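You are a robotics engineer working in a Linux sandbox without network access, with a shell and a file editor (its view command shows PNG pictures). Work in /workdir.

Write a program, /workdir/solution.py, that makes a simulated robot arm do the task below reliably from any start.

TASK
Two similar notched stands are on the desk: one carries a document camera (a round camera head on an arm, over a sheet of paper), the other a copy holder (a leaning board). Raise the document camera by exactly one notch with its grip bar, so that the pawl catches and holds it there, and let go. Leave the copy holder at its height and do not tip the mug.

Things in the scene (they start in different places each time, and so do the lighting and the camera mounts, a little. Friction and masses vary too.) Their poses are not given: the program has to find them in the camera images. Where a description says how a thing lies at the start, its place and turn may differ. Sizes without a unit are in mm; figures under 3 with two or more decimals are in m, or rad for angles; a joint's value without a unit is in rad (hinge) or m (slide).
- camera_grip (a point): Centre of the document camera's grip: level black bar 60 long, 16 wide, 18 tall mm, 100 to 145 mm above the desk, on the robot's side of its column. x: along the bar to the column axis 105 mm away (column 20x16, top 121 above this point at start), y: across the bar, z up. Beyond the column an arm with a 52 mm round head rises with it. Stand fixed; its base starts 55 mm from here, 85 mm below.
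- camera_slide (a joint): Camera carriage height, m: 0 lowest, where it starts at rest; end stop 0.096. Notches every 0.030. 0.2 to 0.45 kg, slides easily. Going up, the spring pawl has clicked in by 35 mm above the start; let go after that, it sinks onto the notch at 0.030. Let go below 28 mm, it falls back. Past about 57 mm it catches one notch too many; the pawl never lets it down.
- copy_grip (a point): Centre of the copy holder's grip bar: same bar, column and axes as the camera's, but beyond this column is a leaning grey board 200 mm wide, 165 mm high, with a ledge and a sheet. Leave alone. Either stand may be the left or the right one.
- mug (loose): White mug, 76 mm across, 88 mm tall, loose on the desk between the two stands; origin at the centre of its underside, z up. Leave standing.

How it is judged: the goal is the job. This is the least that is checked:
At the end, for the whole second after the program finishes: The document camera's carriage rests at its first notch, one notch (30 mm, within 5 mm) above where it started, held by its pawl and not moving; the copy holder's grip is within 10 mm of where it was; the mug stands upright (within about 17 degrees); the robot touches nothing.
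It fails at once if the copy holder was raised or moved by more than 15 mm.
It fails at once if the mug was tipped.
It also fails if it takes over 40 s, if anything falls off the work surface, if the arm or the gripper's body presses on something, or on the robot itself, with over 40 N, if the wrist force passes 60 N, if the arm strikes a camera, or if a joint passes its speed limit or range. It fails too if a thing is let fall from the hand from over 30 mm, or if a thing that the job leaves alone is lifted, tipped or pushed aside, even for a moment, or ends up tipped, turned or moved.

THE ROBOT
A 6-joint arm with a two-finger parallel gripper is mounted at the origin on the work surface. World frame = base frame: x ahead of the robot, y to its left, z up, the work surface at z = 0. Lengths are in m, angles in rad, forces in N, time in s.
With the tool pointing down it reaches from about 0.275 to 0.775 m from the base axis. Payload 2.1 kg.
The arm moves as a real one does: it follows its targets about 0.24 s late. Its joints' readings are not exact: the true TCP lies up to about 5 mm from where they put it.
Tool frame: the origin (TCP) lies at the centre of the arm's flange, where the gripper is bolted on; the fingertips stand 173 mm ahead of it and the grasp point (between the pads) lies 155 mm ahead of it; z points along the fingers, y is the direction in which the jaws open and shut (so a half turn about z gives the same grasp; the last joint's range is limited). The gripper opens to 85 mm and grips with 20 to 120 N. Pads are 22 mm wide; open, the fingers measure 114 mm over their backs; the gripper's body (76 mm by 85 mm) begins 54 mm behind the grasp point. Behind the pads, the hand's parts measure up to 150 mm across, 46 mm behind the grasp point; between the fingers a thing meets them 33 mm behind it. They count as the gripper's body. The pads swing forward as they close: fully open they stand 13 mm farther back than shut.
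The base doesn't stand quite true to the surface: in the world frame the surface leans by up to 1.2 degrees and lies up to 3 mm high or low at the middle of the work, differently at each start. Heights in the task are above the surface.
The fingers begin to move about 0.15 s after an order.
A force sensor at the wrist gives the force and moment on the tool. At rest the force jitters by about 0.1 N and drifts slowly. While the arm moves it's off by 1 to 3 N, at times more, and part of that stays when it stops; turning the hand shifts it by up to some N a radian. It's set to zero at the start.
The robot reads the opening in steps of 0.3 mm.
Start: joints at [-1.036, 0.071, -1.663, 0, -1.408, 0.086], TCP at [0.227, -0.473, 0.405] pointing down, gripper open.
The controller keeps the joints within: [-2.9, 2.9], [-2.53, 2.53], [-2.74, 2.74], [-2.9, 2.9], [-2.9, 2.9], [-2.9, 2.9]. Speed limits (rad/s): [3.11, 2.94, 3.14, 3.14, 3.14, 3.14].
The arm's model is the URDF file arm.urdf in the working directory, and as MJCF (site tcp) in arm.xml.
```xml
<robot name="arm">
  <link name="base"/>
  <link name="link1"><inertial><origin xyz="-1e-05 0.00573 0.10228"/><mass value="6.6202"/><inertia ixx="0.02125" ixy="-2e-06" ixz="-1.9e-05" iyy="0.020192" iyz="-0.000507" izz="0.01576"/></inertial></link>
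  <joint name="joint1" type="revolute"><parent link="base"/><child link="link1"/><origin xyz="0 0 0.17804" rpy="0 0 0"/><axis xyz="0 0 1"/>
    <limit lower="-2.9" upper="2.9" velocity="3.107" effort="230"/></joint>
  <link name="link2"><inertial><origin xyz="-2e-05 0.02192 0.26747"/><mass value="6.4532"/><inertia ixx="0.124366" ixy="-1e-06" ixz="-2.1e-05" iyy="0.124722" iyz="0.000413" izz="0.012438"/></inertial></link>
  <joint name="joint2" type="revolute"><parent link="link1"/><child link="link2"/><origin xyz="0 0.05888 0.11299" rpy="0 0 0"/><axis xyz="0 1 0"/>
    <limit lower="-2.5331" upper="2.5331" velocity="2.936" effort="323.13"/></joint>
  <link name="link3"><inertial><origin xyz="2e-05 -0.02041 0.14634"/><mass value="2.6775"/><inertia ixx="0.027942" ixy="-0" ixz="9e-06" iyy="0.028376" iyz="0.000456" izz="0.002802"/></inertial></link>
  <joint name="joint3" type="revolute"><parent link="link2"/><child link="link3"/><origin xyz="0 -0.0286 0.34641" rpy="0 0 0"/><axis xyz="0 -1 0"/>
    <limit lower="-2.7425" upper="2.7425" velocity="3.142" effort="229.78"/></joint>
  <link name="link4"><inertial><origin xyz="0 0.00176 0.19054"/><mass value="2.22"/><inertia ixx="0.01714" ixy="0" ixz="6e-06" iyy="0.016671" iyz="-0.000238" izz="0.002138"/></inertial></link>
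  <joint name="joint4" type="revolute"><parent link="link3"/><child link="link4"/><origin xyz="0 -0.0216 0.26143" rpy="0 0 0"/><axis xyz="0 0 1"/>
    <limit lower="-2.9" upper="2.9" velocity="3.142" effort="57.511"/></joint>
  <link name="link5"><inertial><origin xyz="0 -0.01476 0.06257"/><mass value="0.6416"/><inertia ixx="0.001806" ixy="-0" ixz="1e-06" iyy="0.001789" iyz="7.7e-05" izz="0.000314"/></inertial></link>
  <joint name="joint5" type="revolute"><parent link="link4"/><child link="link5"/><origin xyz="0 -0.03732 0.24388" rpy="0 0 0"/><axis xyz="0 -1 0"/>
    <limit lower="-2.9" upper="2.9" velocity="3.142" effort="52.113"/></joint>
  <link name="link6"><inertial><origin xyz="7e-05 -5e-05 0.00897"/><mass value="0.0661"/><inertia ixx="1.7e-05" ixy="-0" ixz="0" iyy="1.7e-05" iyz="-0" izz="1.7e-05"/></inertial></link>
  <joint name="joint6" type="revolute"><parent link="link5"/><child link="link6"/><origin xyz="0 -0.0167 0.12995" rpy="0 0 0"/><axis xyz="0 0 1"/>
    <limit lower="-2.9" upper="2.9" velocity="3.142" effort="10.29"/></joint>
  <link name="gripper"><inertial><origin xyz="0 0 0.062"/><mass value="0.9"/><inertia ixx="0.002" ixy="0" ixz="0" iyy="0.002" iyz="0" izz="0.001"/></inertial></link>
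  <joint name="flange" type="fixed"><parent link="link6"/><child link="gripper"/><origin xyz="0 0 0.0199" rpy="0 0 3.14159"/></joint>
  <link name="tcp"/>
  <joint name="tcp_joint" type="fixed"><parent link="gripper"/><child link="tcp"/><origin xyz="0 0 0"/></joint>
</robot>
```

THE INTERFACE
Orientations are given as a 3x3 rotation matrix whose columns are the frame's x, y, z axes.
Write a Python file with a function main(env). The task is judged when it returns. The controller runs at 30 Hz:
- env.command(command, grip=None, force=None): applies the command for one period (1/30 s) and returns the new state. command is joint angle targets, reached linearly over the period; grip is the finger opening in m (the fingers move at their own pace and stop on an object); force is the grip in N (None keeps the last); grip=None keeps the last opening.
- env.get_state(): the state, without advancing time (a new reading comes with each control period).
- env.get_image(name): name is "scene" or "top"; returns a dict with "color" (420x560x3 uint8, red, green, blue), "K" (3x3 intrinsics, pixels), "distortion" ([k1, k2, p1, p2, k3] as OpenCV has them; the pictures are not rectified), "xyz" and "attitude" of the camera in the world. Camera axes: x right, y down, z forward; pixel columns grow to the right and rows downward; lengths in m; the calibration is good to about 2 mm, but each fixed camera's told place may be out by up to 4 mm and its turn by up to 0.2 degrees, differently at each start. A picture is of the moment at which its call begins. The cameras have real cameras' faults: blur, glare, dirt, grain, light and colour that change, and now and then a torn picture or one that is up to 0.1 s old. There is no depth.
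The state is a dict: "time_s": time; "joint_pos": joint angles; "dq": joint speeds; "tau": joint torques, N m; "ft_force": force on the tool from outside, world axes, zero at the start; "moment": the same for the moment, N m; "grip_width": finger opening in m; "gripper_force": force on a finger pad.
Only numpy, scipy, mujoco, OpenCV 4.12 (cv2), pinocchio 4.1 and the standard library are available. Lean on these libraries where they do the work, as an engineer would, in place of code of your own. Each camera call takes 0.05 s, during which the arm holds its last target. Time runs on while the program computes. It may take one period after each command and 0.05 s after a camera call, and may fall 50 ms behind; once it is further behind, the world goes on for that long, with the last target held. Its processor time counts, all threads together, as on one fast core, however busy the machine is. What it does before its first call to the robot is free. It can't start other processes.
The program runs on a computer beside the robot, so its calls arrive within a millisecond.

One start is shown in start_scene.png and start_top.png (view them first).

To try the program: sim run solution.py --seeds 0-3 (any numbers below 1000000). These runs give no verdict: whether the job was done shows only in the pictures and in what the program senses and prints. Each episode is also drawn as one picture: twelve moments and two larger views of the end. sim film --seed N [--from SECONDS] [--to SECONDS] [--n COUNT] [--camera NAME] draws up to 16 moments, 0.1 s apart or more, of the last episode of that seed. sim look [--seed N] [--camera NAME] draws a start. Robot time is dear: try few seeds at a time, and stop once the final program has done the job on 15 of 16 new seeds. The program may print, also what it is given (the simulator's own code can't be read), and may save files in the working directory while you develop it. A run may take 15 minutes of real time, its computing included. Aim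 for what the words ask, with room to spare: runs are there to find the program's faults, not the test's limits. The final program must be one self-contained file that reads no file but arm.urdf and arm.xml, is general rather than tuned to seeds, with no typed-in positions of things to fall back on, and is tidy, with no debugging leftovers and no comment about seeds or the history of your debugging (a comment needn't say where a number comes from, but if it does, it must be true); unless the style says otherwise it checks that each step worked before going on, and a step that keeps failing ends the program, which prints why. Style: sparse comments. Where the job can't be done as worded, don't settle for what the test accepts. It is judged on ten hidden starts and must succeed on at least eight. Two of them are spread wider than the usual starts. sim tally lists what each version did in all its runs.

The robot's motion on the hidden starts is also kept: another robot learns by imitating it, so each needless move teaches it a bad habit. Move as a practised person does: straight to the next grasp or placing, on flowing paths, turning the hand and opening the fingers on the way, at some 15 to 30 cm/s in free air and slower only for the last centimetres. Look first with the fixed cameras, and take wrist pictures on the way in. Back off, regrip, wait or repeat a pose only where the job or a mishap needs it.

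View /workdir/start_scene.png

View /workdir/start_top.png

```bash
cd /workdir; ls -la; cat arm.xml; sim --help; nproc; python -V
```

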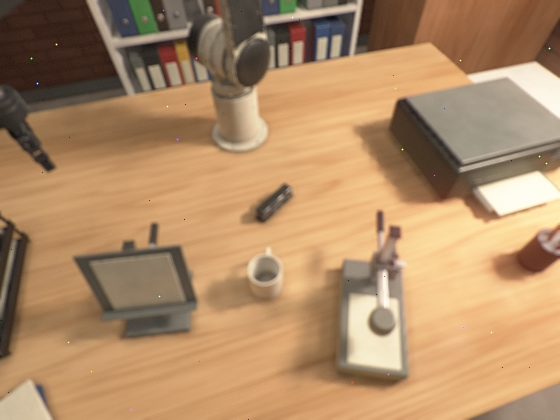

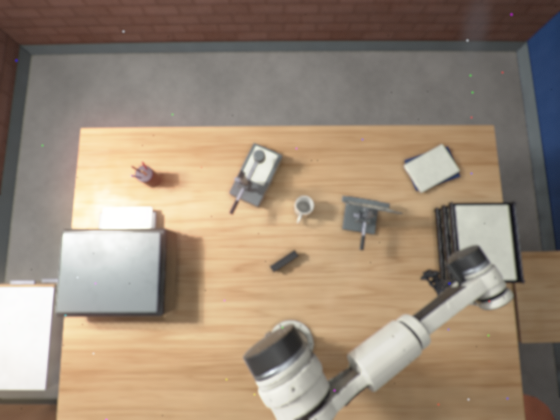

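```text
total 524
drwxr-xr-x  3 agent agent   4096 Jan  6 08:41 .
drwxr-xr-x 23 root  root    4096 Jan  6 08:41 ..
-rw-r--r--  1 agent agent   3033 Jan  1  1970 arm.urdf
-rw-r--r--  1 agent agent   2069 Jan  1  1970 arm.xml
drwxr-xr-x  2 agent agent   4096 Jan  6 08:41 pics
-rw-r--r--  1 agent agent 280778 Jan  1  1970 start_scene.png
-rw-r--r--  1 agent agent 232852 Jan  1  1970 start_top.png
<mujoco model="arm">
  <compiler angle="radian" eulerseq="XYZ"/>
  <worldbody>
    <body name="link1" pos="0 0 0.17804" euler="0 0 0">
      <joint name="joint1" axis="0 0 1" range="-2.9 2.9" armature="7.16"/>
      <inertial pos="-1e-05 0.00573 0.10228" mass="6.6202" fullinertia="0.02125 0.020192 0.01576 -2e-06 -1.9e-05 -0.000507"/>
      <body name="link2" pos="0 0.05888 0.11299" euler="0 0 0">
        <joint name="joint2" axis="0 1 0" range="-2.5331 2.5331" armature="12"/>
        <inertial pos="-2e-05 0.02192 0.26747" mass="6.4532" fullinertia="0.124366 0.124722 0.012438 -1e-06 -2.1e-05 0.000413"/>
        <body name="link3" pos="0 -0.0286 0.34641" euler="0 0 0">
          <joint name="joint3" axis="0 -1 0" range="-2.7425 2.7425" armature="4.16"/>
          <inertial pos="2e-05 -0.02041 0.14634" mass="2.6775" fullinertia="0.027942 0.028376 0.002802 -0 9e-06 0.000456"/>
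          <body name="link4" pos="0 -0.0216 0.26143" euler="0 0 0">
            <joint name="joint4" axis="0 0 1" range="-2.9 2.9" armature="0.275"/>
            <inertial pos="0 0.00176 0.19054" mass="2.22" fullinertia="0.01714 0.016671 0.002138 0 6e-06 -0.000238"/>
            <body name="link5" pos="0 -0.03732 0.24388" euler="0 0 0">
              <joint name="joint5" axis="0 -1 0" range="-2.9 2.9" armature="0.25"/>
              <inertial pos="0 -0.01476 0.06257" mass="0.6416" fullinertia="0.001806 0.001789 0.000314 -0 1e-06 7.7e-05"/>
              <body name="link6" pos="0 -0.0167 0.12995" euler="0 0 0">
                <joint name="joint6" axis="0 0 1" range="-2.9 2.9" armature="0.0277"/>
                <inertial pos="7e-05 -5e-05 0.00897" mass="0.0661" fullinertia="1.7e-05 1.7e-05 1.7e-05 -0 0 -0"/>
                <body name="gripper" pos="0 0 0.0199" euler="0 0 3.14159">
                  <inertial pos="0 0 0.062" mass="0.9" diaginertia="0.002 0.002 0.001"/>
                  <site name="tcp" pos="0 0 0"/>
                </body>
              </body>
            </body>
          </body>
        </body>
      </body>
    </body>
  </worldbody>
</mujoco>usage: sim [-h] {run,look,film,tally} ...

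positional arguments:
  {run,look,film,tally}

options:
  -h, --help            show this help message and exit
4
Python 3.13.15
```

```bash
cd /workdir; for c in run look film tally; do sim $c --help; done; ls pics; time sim look --seed 1; ls pics; python -c "import matplotlib, PIL"; pip list 2>/dev/null
```

```text
usage: sim run [-h] [--seeds SEEDS] [--film] program

positional arguments:
  program

options:
  -h, --help     show this help message and exit
  --seeds SEEDS
  --film
usage: sim look [-h] [--seed SEED] [--camera CAMERA]

options:
  -h, --help       show this help message and exit
  --seed SEED
  --camera CAMERA
usage: sim film [-h] [--seed SEED] [--from START] [--to STOP] [--n N]
                [--camera CAMERA]

options:
  -h, --help       show this help message and exit
  --seed SEED
  --from START
  --to STOP
  --n N
  --camera CAMERA
usage: sim tally [-h] [program]

positional arguments:
  program

options:
  -h, --help  show this help message and exit
picture: /workdir/pics/look_1.png
look_1.png

real	0m1.476s
user	0m0.018s
sys	0m0.004s
Traceback (most recent call last):
  File "<string>", line 1, in <module>
    import matplotlib, PIL
ModuleNotFoundError: No module named 'matplotlib'
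```

View /workdir/pics/look_1.png

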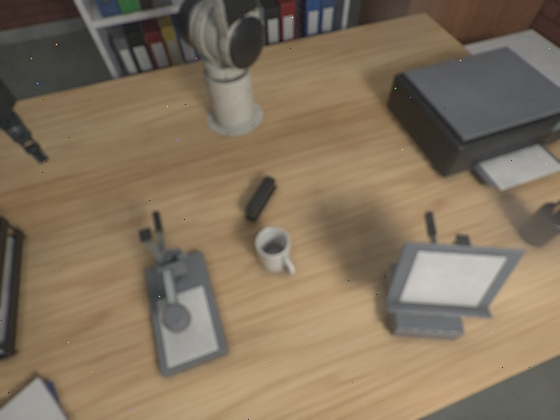

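```bash
cd /workdir; mkdir -p data; cat > capture.py <<'E'
import pickle, glob
def main(env):
    out={'scene':[],'top':[]}
    for i in range(3):
        for n in out: out[n].append(env.get_image(n))
    out['state']=env.get_state()
    key=abs(hash(tuple(out['top'][0]['xyz'])))%10**6
    pickle.dump(out,open(f'data/c{key}.pkl','wb'))
    print('key',key)
    for n in ('scene','top'):
        d=out[n][0]; print(n,d['xyz'],d['K'][0],d['distortion'])
E
time sim run capture.py --seeds 0-7; ls data pics
```

```text
seed 0: ran (1.6 s)
  peaks (forces smoothed over 0.04 s; joint_speed as a share of its limit): {'wrist_N': 0.03, 'joint_speed': 0.0}
  printed:
    key 839365
    scene [ 0.90478459 -0.1594556   0.76361099] [342.69375   0.      286.12375] [-0.05285  0.06207  0.00023  0.00036 -0.02104]
    top [0.30895002 0.00190132 1.25531963] [295.     0.   283.75] [-0.015  0.     0.     0.     0.   ]
seed 1: ran (1.6 s)
  peaks (forces smoothed over 0.04 s; joint_speed as a share of its limit): {'wrist_N': 0.02, 'joint_speed': 0.0}
  printed:
    key 534218
    scene [ 0.90042335 -0.12994367  0.75827541] [342.69375   0.      286.12375] [-0.05285  0.06207  0.00023  0.00036 -0.02104]
    top [0.33083327 0.03715142 1.23838241] [295.     0.   283.75] [-0.015  0.     0.     0.     0.   ]
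seed 2: ran (1.6 s)
  peaks (forces smoothed over 0.04 s; joint_speed as a share of its limit): {'wrist_N': 0.02, 'joint_speed': 0.0}
  printed:
    key 540407
    scene [ 0.87500395 -0.13684766  0.75831725] [342.69375   0.      286.12375] [-0.05285  0.06207  0.00023  0.00036 -0.02104]
    top [ 0.30205362 -0.00903763  1.23376565] [295.     0.   283.75] [-0.015  0.     0.     0.     0.   ]
seed 3: ran (1.6 s)
  peaks (forces smoothed over 0.04 s; joint_speed as a share of its limit): {'wrist_N': 0.03, 'joint_speed': 0.0}
  printed:
    key 917538
    scene [ 0.87889867 -0.13136744  0.76535942] [342.69375   0.      286.12375] [-0.05285  0.06207  0.00023  0.00036 -0.02104]
    top [ 0.31041809 -0.00283399  1.26334507] [295.     0.   283.75] [-0.015  0.     0.     0.     0.   ]
seed 4: ran (1.6 s)
  peaks (forces smoothed over 0.04 s; joint_speed as a share of its limit): {'wrist_N': 0.02, 'joint_speed': 0.0}
  printed:
    key 693641
    scene [ 0.9265871  -0.13306754  0.75080072] [342.69375   0.      286.12375] [-0.05285  0.06207  0.00023  0.00036 -0.02104]
    top [0.34147165 0.01136906 1.26538543] [295.     0.   283.75] [-0.015  0.     0.     0.     0.   ]
seed 5: ran (1.6 s)
  peaks (forces smoothed over 0.04 s; joint_speed as a share of its limit): {'wrist_N': 0.02, 'joint_speed': 0.0}
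  printed:
    key 266308
    scene [ 0.9160149  -0.14405455  0.7566816 ] [342.69375   0.      286.12375] [-0.05285  0.06207  0.00023  0.00036 -0.02104]
    top [ 0.31362028 -0.00627869  1.26684824] [295.     0.   283.75] [-0.015  0.     0.     0.     0.   ]
seed 6: ran (1.6 s)
  peaks (forces smoothed over 0.04 s; joint_speed as a share of its limit): {'wrist_N': 0.02, 'joint_speed': 0.0}
  printed:
    key 683753
    scene [ 0.91703126 -0.12733386  0.76377576] [342.69375   0.      286.12375] [-0.05285  0.06207  0.00023  0.00036 -0.02104]
    top [0.32344465 0.01560184 1.23772742] [295.     0.   283.75] [-0.015  0.     0.     0.     0.   ]
seed 7: ran (1.6 s)
  peaks (forces smoothed over 0.04 s; joint_speed as a share of its limit): {'wrist_N': 0.02, 'joint_speed': 0.0}
  printed:
    key 382075
    scene [ 0.8732619  -0.15818195  0.74200305] [342.69375   0.      286.12375] [-0.05285  0.06207  0.00023  0.00036 -0.02104]
    top [ 0.28405325 -0.00414684  1.24372105] [295.     0.   283.75] [-0.015  0.     0.     0.     0.   ]
8 run
data:
c266308.pkl
c382075.pkl
c534218.pkl
c540407.pkl
c683753.pkl
c693641.pkl
c839365.pkl
c917538.pkl

pics:
look_1.png

real	0m7.047s
user	0m0.023s
sys	0m0.000s
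```

```bash
cd /workdir; i=0; for k in 839365 534218 540407 917538 693641 266308 683753 382075; do mv data/c$k.pkl data/s$i.pkl; i=$((i+1)); done
cat > v.py <<'E'
import pickle,cv2,numpy as np
for n,(x0,x1,y0,y1),s in (('top',(190,430,120,290),2.0),('scene',(40,560,150,420),1.0)):
    ims=[]
    for i in range(8):
        d=pickle.load(open(f'data/s{i}.pkl','rb'))
        im=np.median([a['color'] for a in d[n]],0).astype(np.uint8)[y0:y1,x0:x1,::-1]
        ims.append(cv2.resize(im,None,fx=s*1.5,fy=s*1.5,interpolation=cv2.INTER_CUBIC))
    cv2.imwrite(f'pics/all_{n}.png',np.vstack([np.hstack(ims[i:i+2]) for i in range(0,8,2)]))
print(d['top'][0]['K'],d['top'][0]['attitude'],d['scene'][0]['K'],d['scene'][0]['attitude'],d['state'])
E
python v.py
```

View /workdir/pics/all_top.png

View /workdir/pics/all_scene.png

```text
[[295.     0.   283.75]
 [  0.   295.   225.75]
 [  0.     0.     1.  ]] [[ 0.02891363 -0.9876134   0.15421989]
 [-0.9991727  -0.02414148  0.03272768]
 [-0.0285992  -0.15503858 -0.98749437]] [[342.69375   0.      286.12375]
 [  0.      342.265   211.53875]
 [  0.        0.        1.     ]] [[ 0.37546927  0.7638173  -0.52498187]
 [ 0.92683256 -0.30817119  0.21450389]
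 [ 0.00205749 -0.56710991 -0.82363955]] {'time_s': 0.3, 'joint_pos': array([-1.03646374e+00,  7.09320480e-02, -1.66333568e+00,  8.82847470e-05,
       -1.40769773e+00,  8.64848329e-02]), 'dq': array([ 0.0007962 ,  0.00016316,  0.00078129, -0.00073429, -0.00113913,
        0.0006209 ]), 'tau': array([-4.63593990e-01, -2.39679614e+01,  2.39875258e+01, -8.33689008e-01,
        6.47571980e-03,  1.11283385e-03]), 'ft_force': array([-0.03611713, -0.04752907,  0.01058406]), 'moment': array([-0.00899415,  0.01556104, -0.0072105 ]), 'gripper_force': 0.0, 'grip_width': 0.08539799999999999}
```

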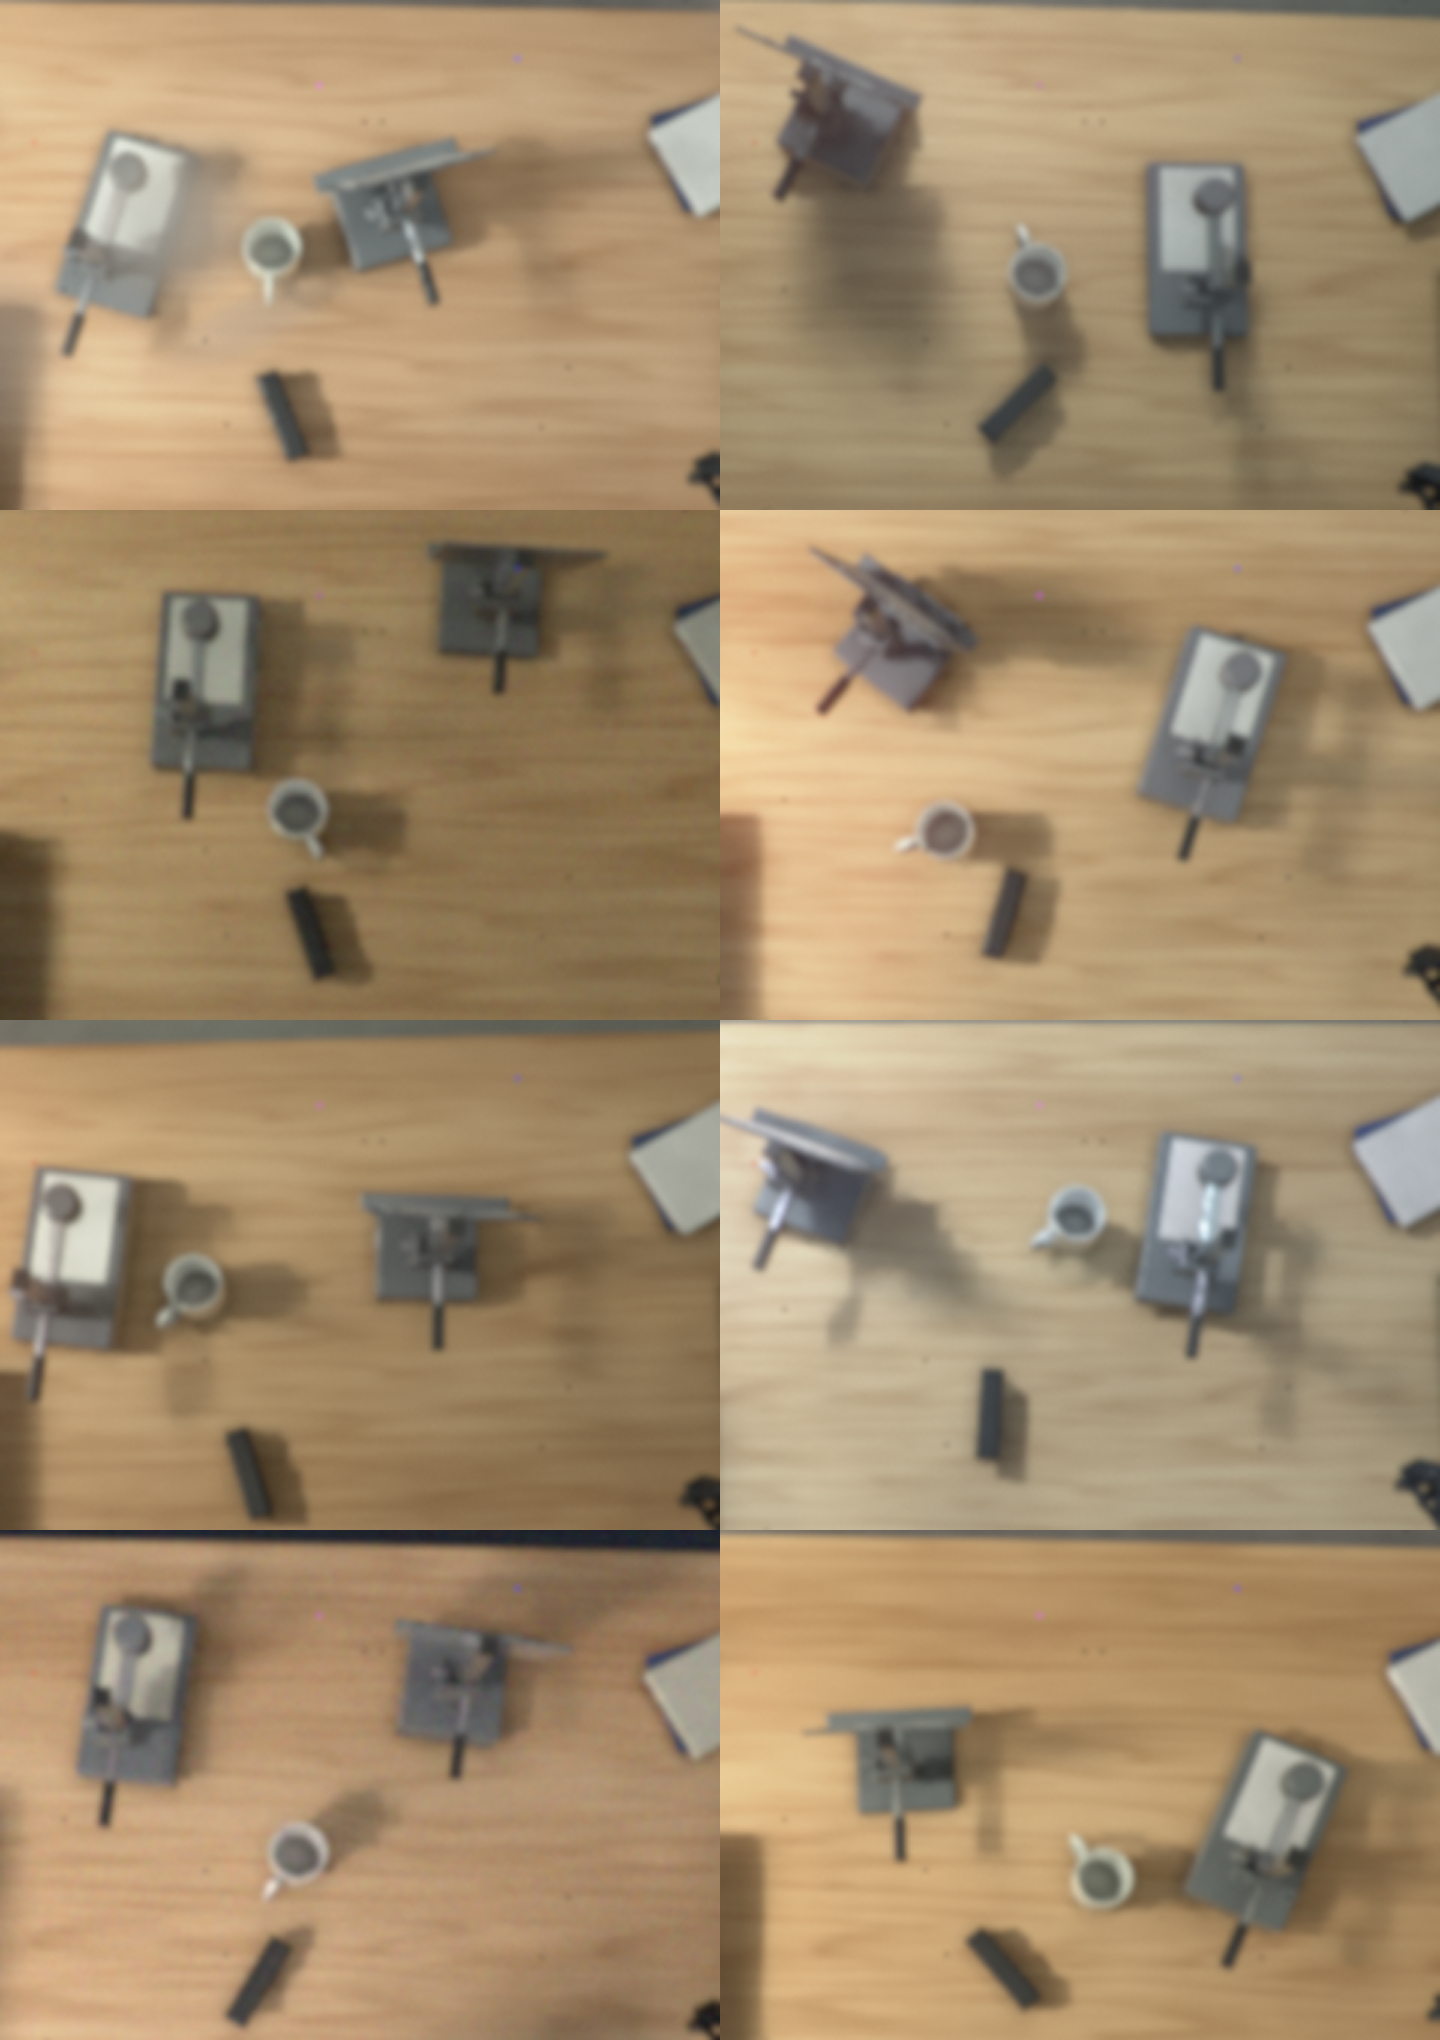

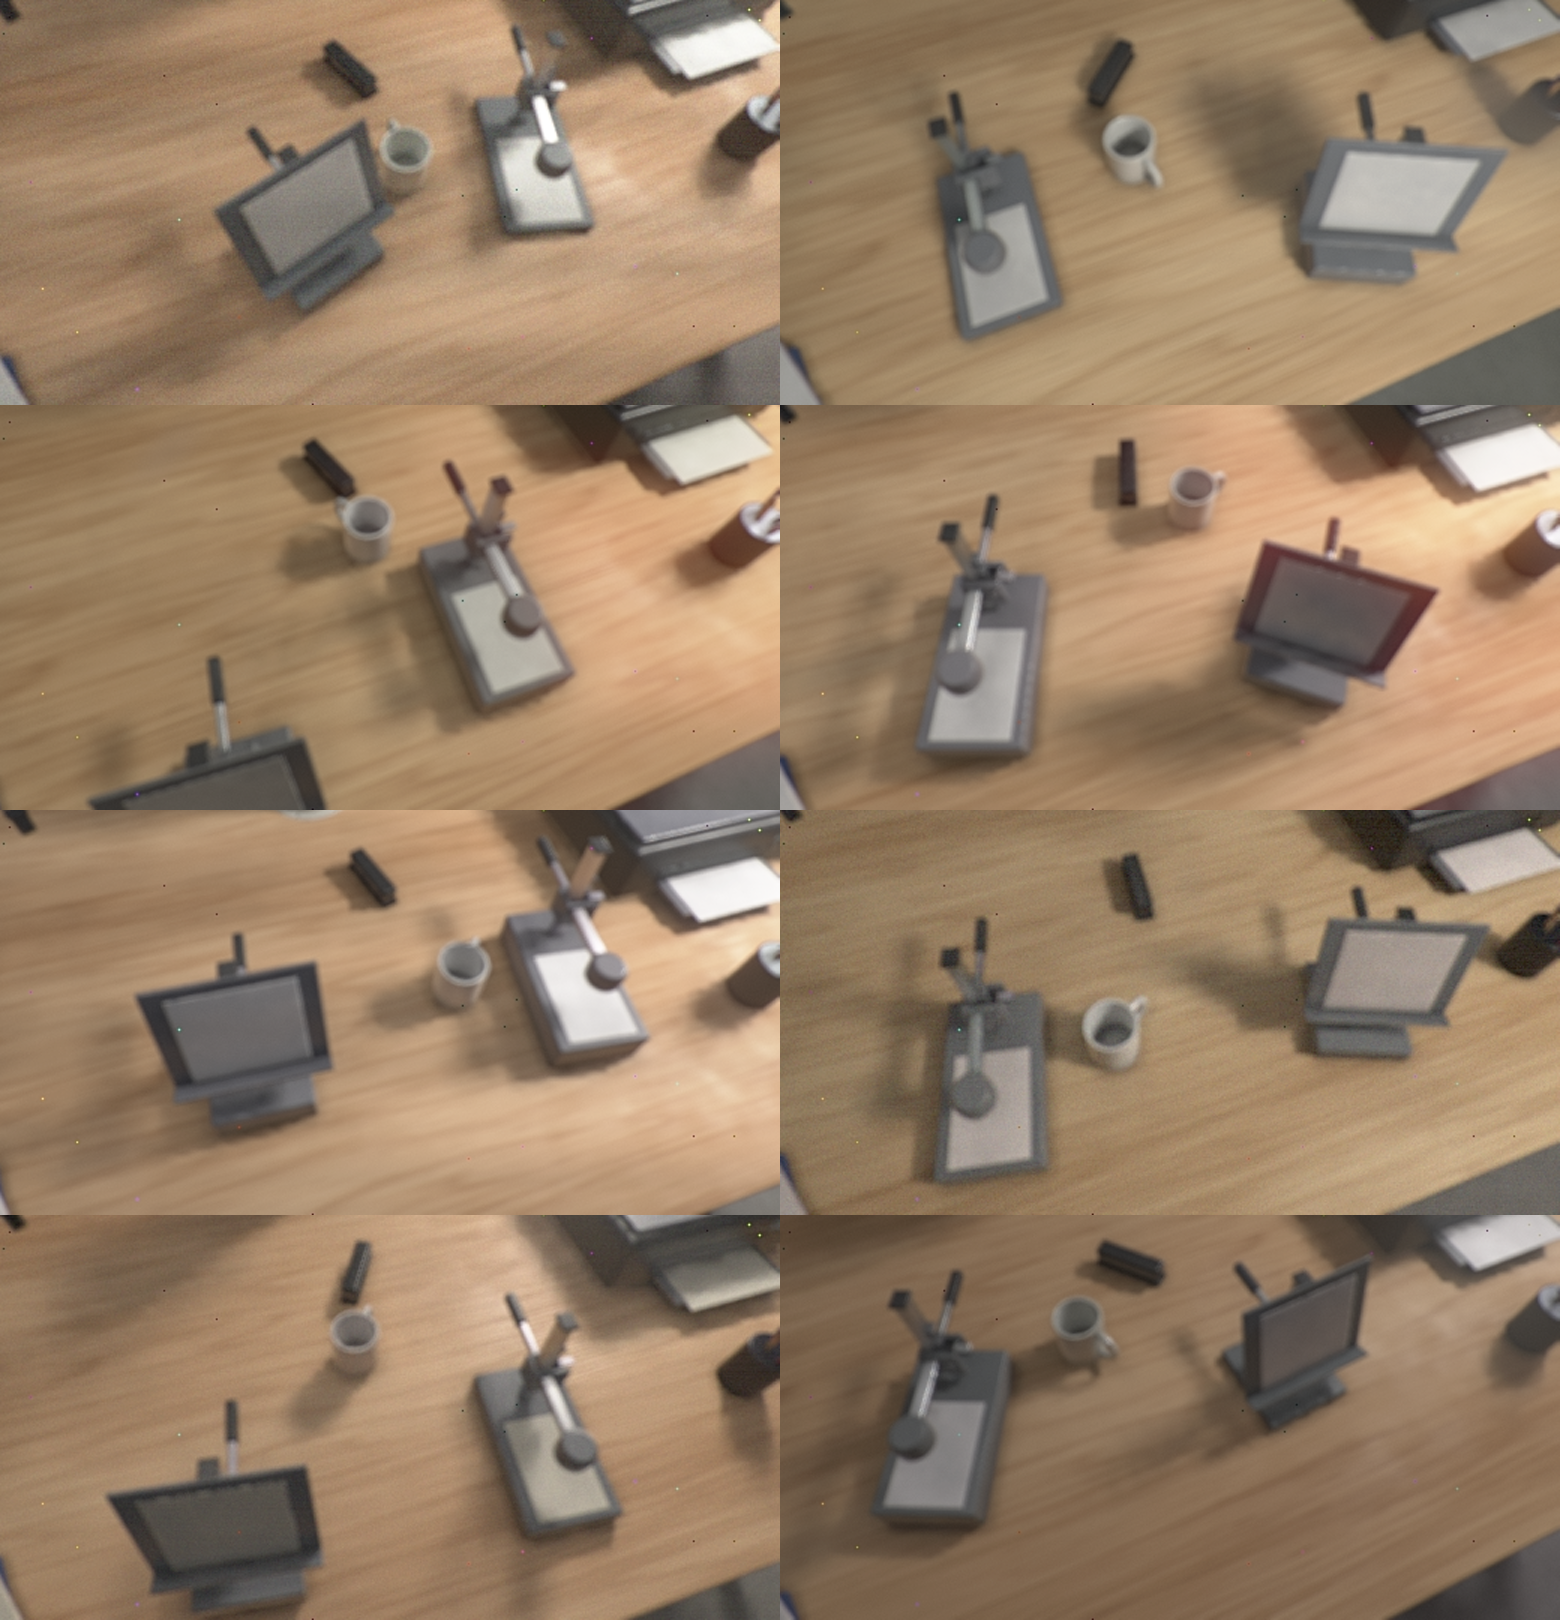

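```bash
cd /workdir; cat > v2.py <<'E'
import pickle,cv2,numpy as np
rows=[]
for i,ct,cs in ((3,(355,190),(170,290)),(2,(258,185),(372,270))):
    d=pickle.load(open(f'data/s{i}.pkl','rb')); r=[]
    for n,c,h in (('top',ct,50),('scene',cs,100)):
        im=np.median([a['color'] for a in d[n]],0).astype(np.uint8)[c[1]-h:c[1]+h,c[0]-h:c[0]+h,::-1]
        r.append(cv2.resize(im,(800,800),interpolation=cv2.INTER_CUBIC))
    rows.append(np.hstack(r))
cv2.imwrite('pics/z.png',np.vstack(rows))
E
python v2.py
```

View /workdir/pics/z.png

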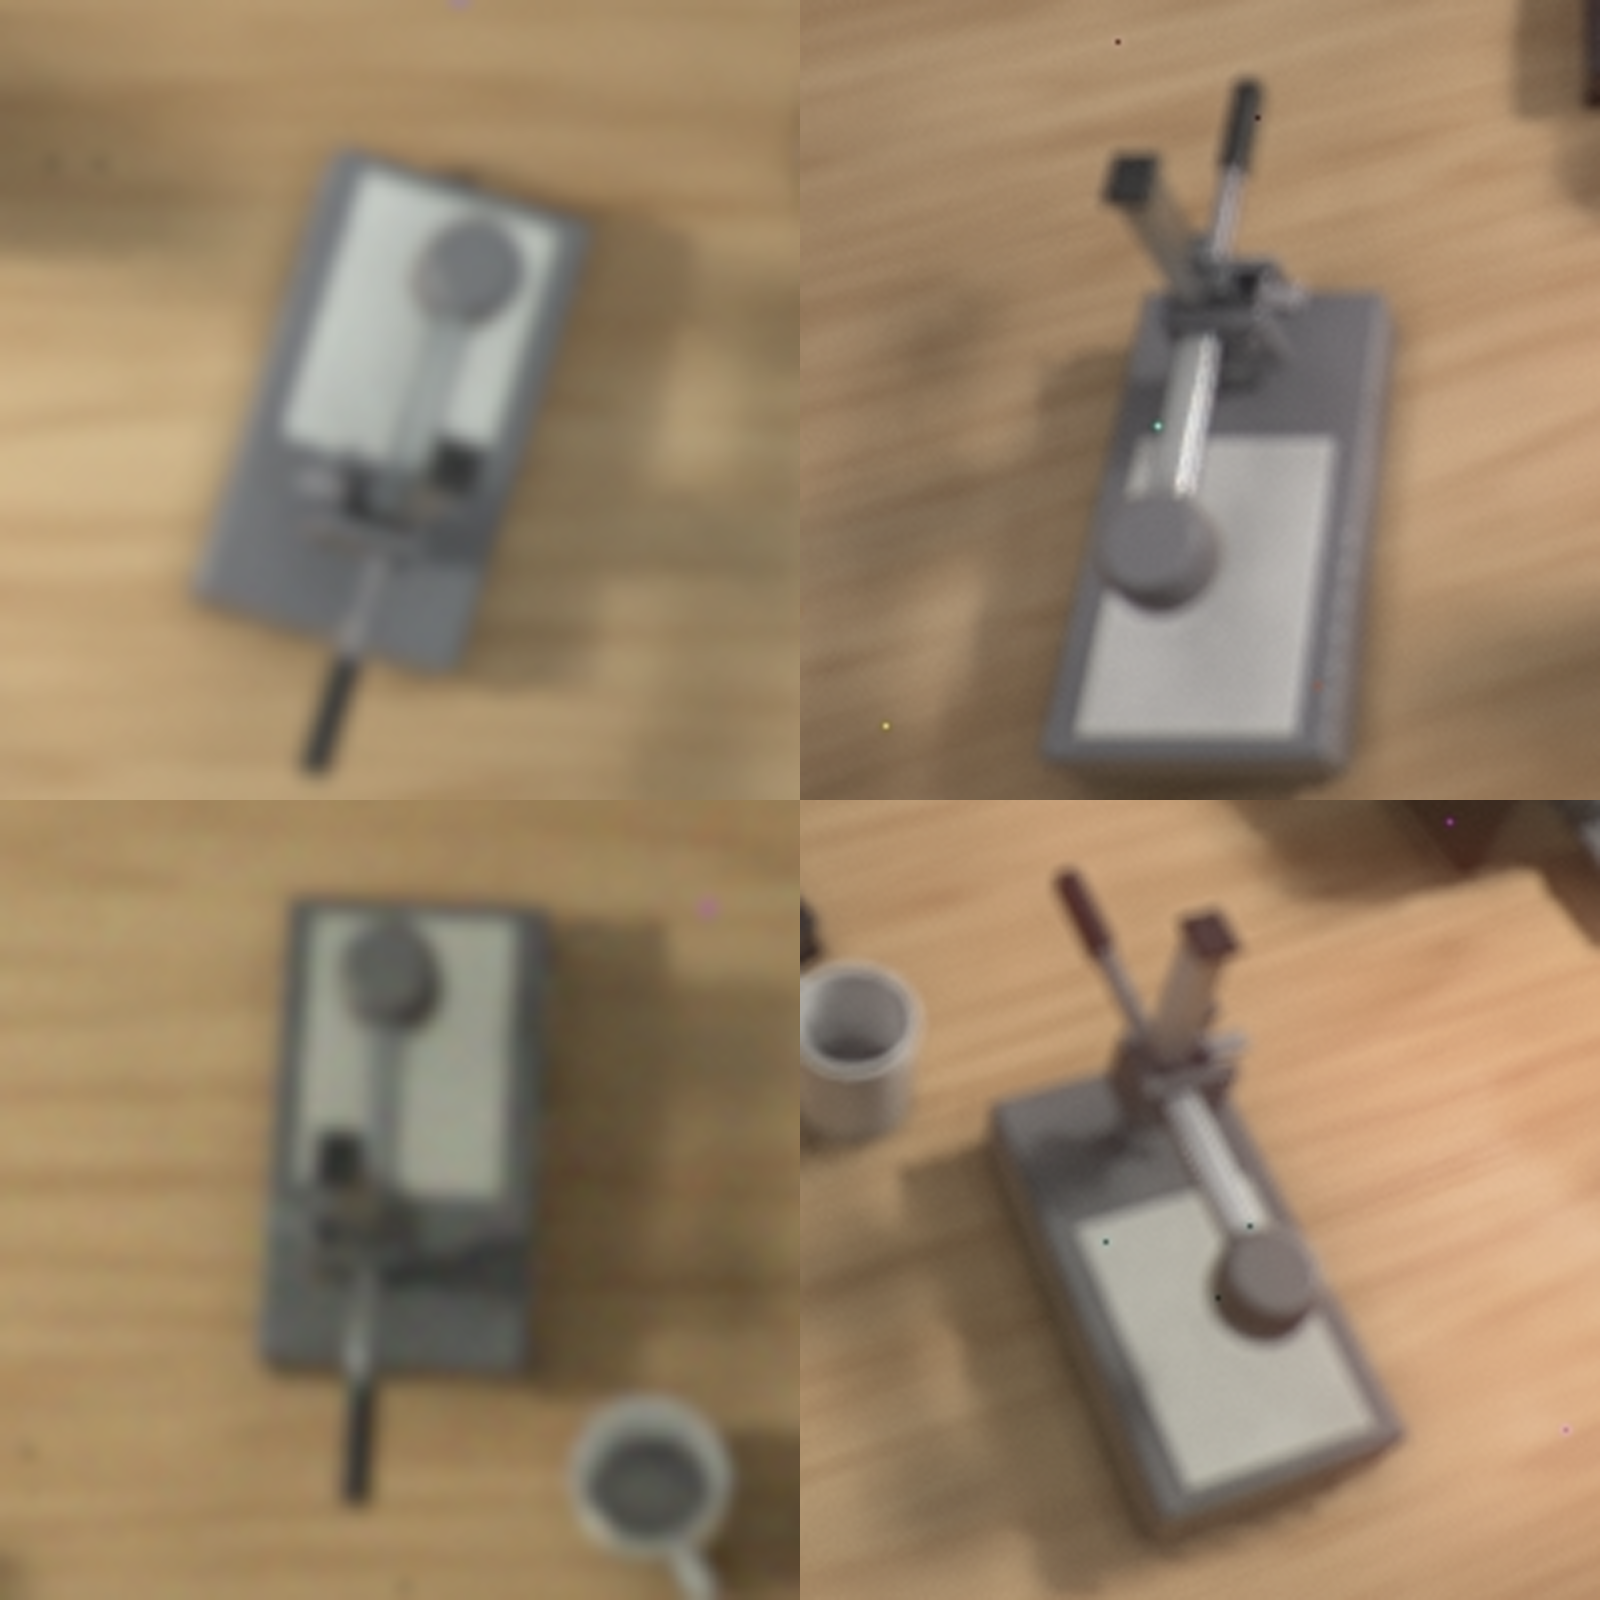

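```bash
cd /workdir; cat > tri.py <<'E'
import pickle,cv2,numpy as np
np.set_printoptions(precision=1,suppress=True)
def ray(d,uv):
    p=cv2.undistortPoints(np.array([[uv]],float),d['K'],np.array(d['distortion']))[0,0]
    v=d['attitude']@np.r_[p,1]; return np.array(d['xyz']),v/np.linalg.norm(v)
def tri(rs):
    A=sum(np.eye(3)-np.outer(v,v) for o,v in rs); b=sum((np.eye(3)-np.outer(v,v))@o for o,v in rs)
    p=np.linalg.solve(A,b); o,v=rs[0]; return p,2*np.linalg.norm(np.cross(p-o,v))
S={3:((355,190),(170,290),0,dict(tip=((314,772),(1249,80)),root=((346,660),(1234,170)),cap=((455,465),(1131,178)),head=((470,270),(1155,545)),
 pnl=((283,438),(1336,437)),pfl=((360,172),(1298,735)),pfr=((562,232),(1075,735)),bnl=((192,598),(1385,293)),bnr=((452,676),(1147,295)),bfl=((342,145),(1325,757)),bfr=((594,220),(1042,757)))),
2:((258,185),(372,270),800,dict(tip=((355,1503),(1063,872)),root=((358,1385),(1102,950)),cap=((338,1157),(1208,933)),head=((388,970),(1270,1275)),
 pnr=((503,1197),(1075,1224)),pfr=((517,915),(1187,1490)),pfl=((312,912),(1374,1422)),bnr=((530,1375),(993,1108)),bfr=((550,903),(1170,1520)),bfl=((290,897),(1405,1435))))}
for i,(ct,cs,oy,pts) in S.items():
    d=pickle.load(open(f'data/s{i}.pkl','rb')); P={}
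    for k,(a,b) in pts.items():
        ua=(ct[0]-50+(a[0]+.5)/8-.5,ct[1]-50+(a[1]-oy+.5)/8-.5); ub=(cs[0]-100+(b[0]-800+.5)/4-.5,cs[1]-100+(b[1]-oy+.5)/4-.5)
        P[k]=tri([ray(d['top'][0],ua),ray(d['scene'][0],ub)])
    c=(P['tip'][0]+P['root'][0])/2; x=P['head'][0]-c; yaw=np.arctan2(x[1],x[0]); print(i,c*1000,yaw)
    R=cv2.Rodrigues(np.array([0,0,yaw]))[0]
    for k,(p,e) in P.items(): print(k,(p-c)@R*1000,round(e*1000,1))
E
python tri.py
```

```text
3 [ 425.1 -224.8  134.9] -0.3065206368377005
tip [-28.4  -0.4   1.3] 3.5
root [28.4  0.4 -1.3] 3.2
cap [103.4  -1.2 117.8] 2.3
head [229.6   0.    4.8] 3.1
pnl [145.5  53.1 -87.2] 4.5
pfl [294.8  55.6 -84. ] 1.5
pfr [295.6 -53.  -82.9] 5.2
bnl [  52.8   69.7 -100.8] 0.4
bnr [ 55.6 -70.4 -98.8] 2.3
bfl [304.9  69.7 -81.8] 2.7
bfr [305.8 -66.1 -80.4] 6.5
2 [485.6 156.8 146.8] -0.05158598492373192
tip [-28.1  -1.    1.1] 2.2
root [28.1  1.  -1.1] 3.9
cap [104.7  -1.9 116.4] 2.0
head [229.5  -0.    6.5] 2.3
pnr [145.1 -51.5 -83. ] 0.2
pfr [294.2 -51.3 -80.4] 2.7
pfl [291.8  55.5 -81.1] 4.0
bnr [ 56.6 -67.5 -97.2] 4.2
bfr [303.6 -65.9 -84.1] 1.0
bfl [301.5  69.  -85.3] 2.9
```

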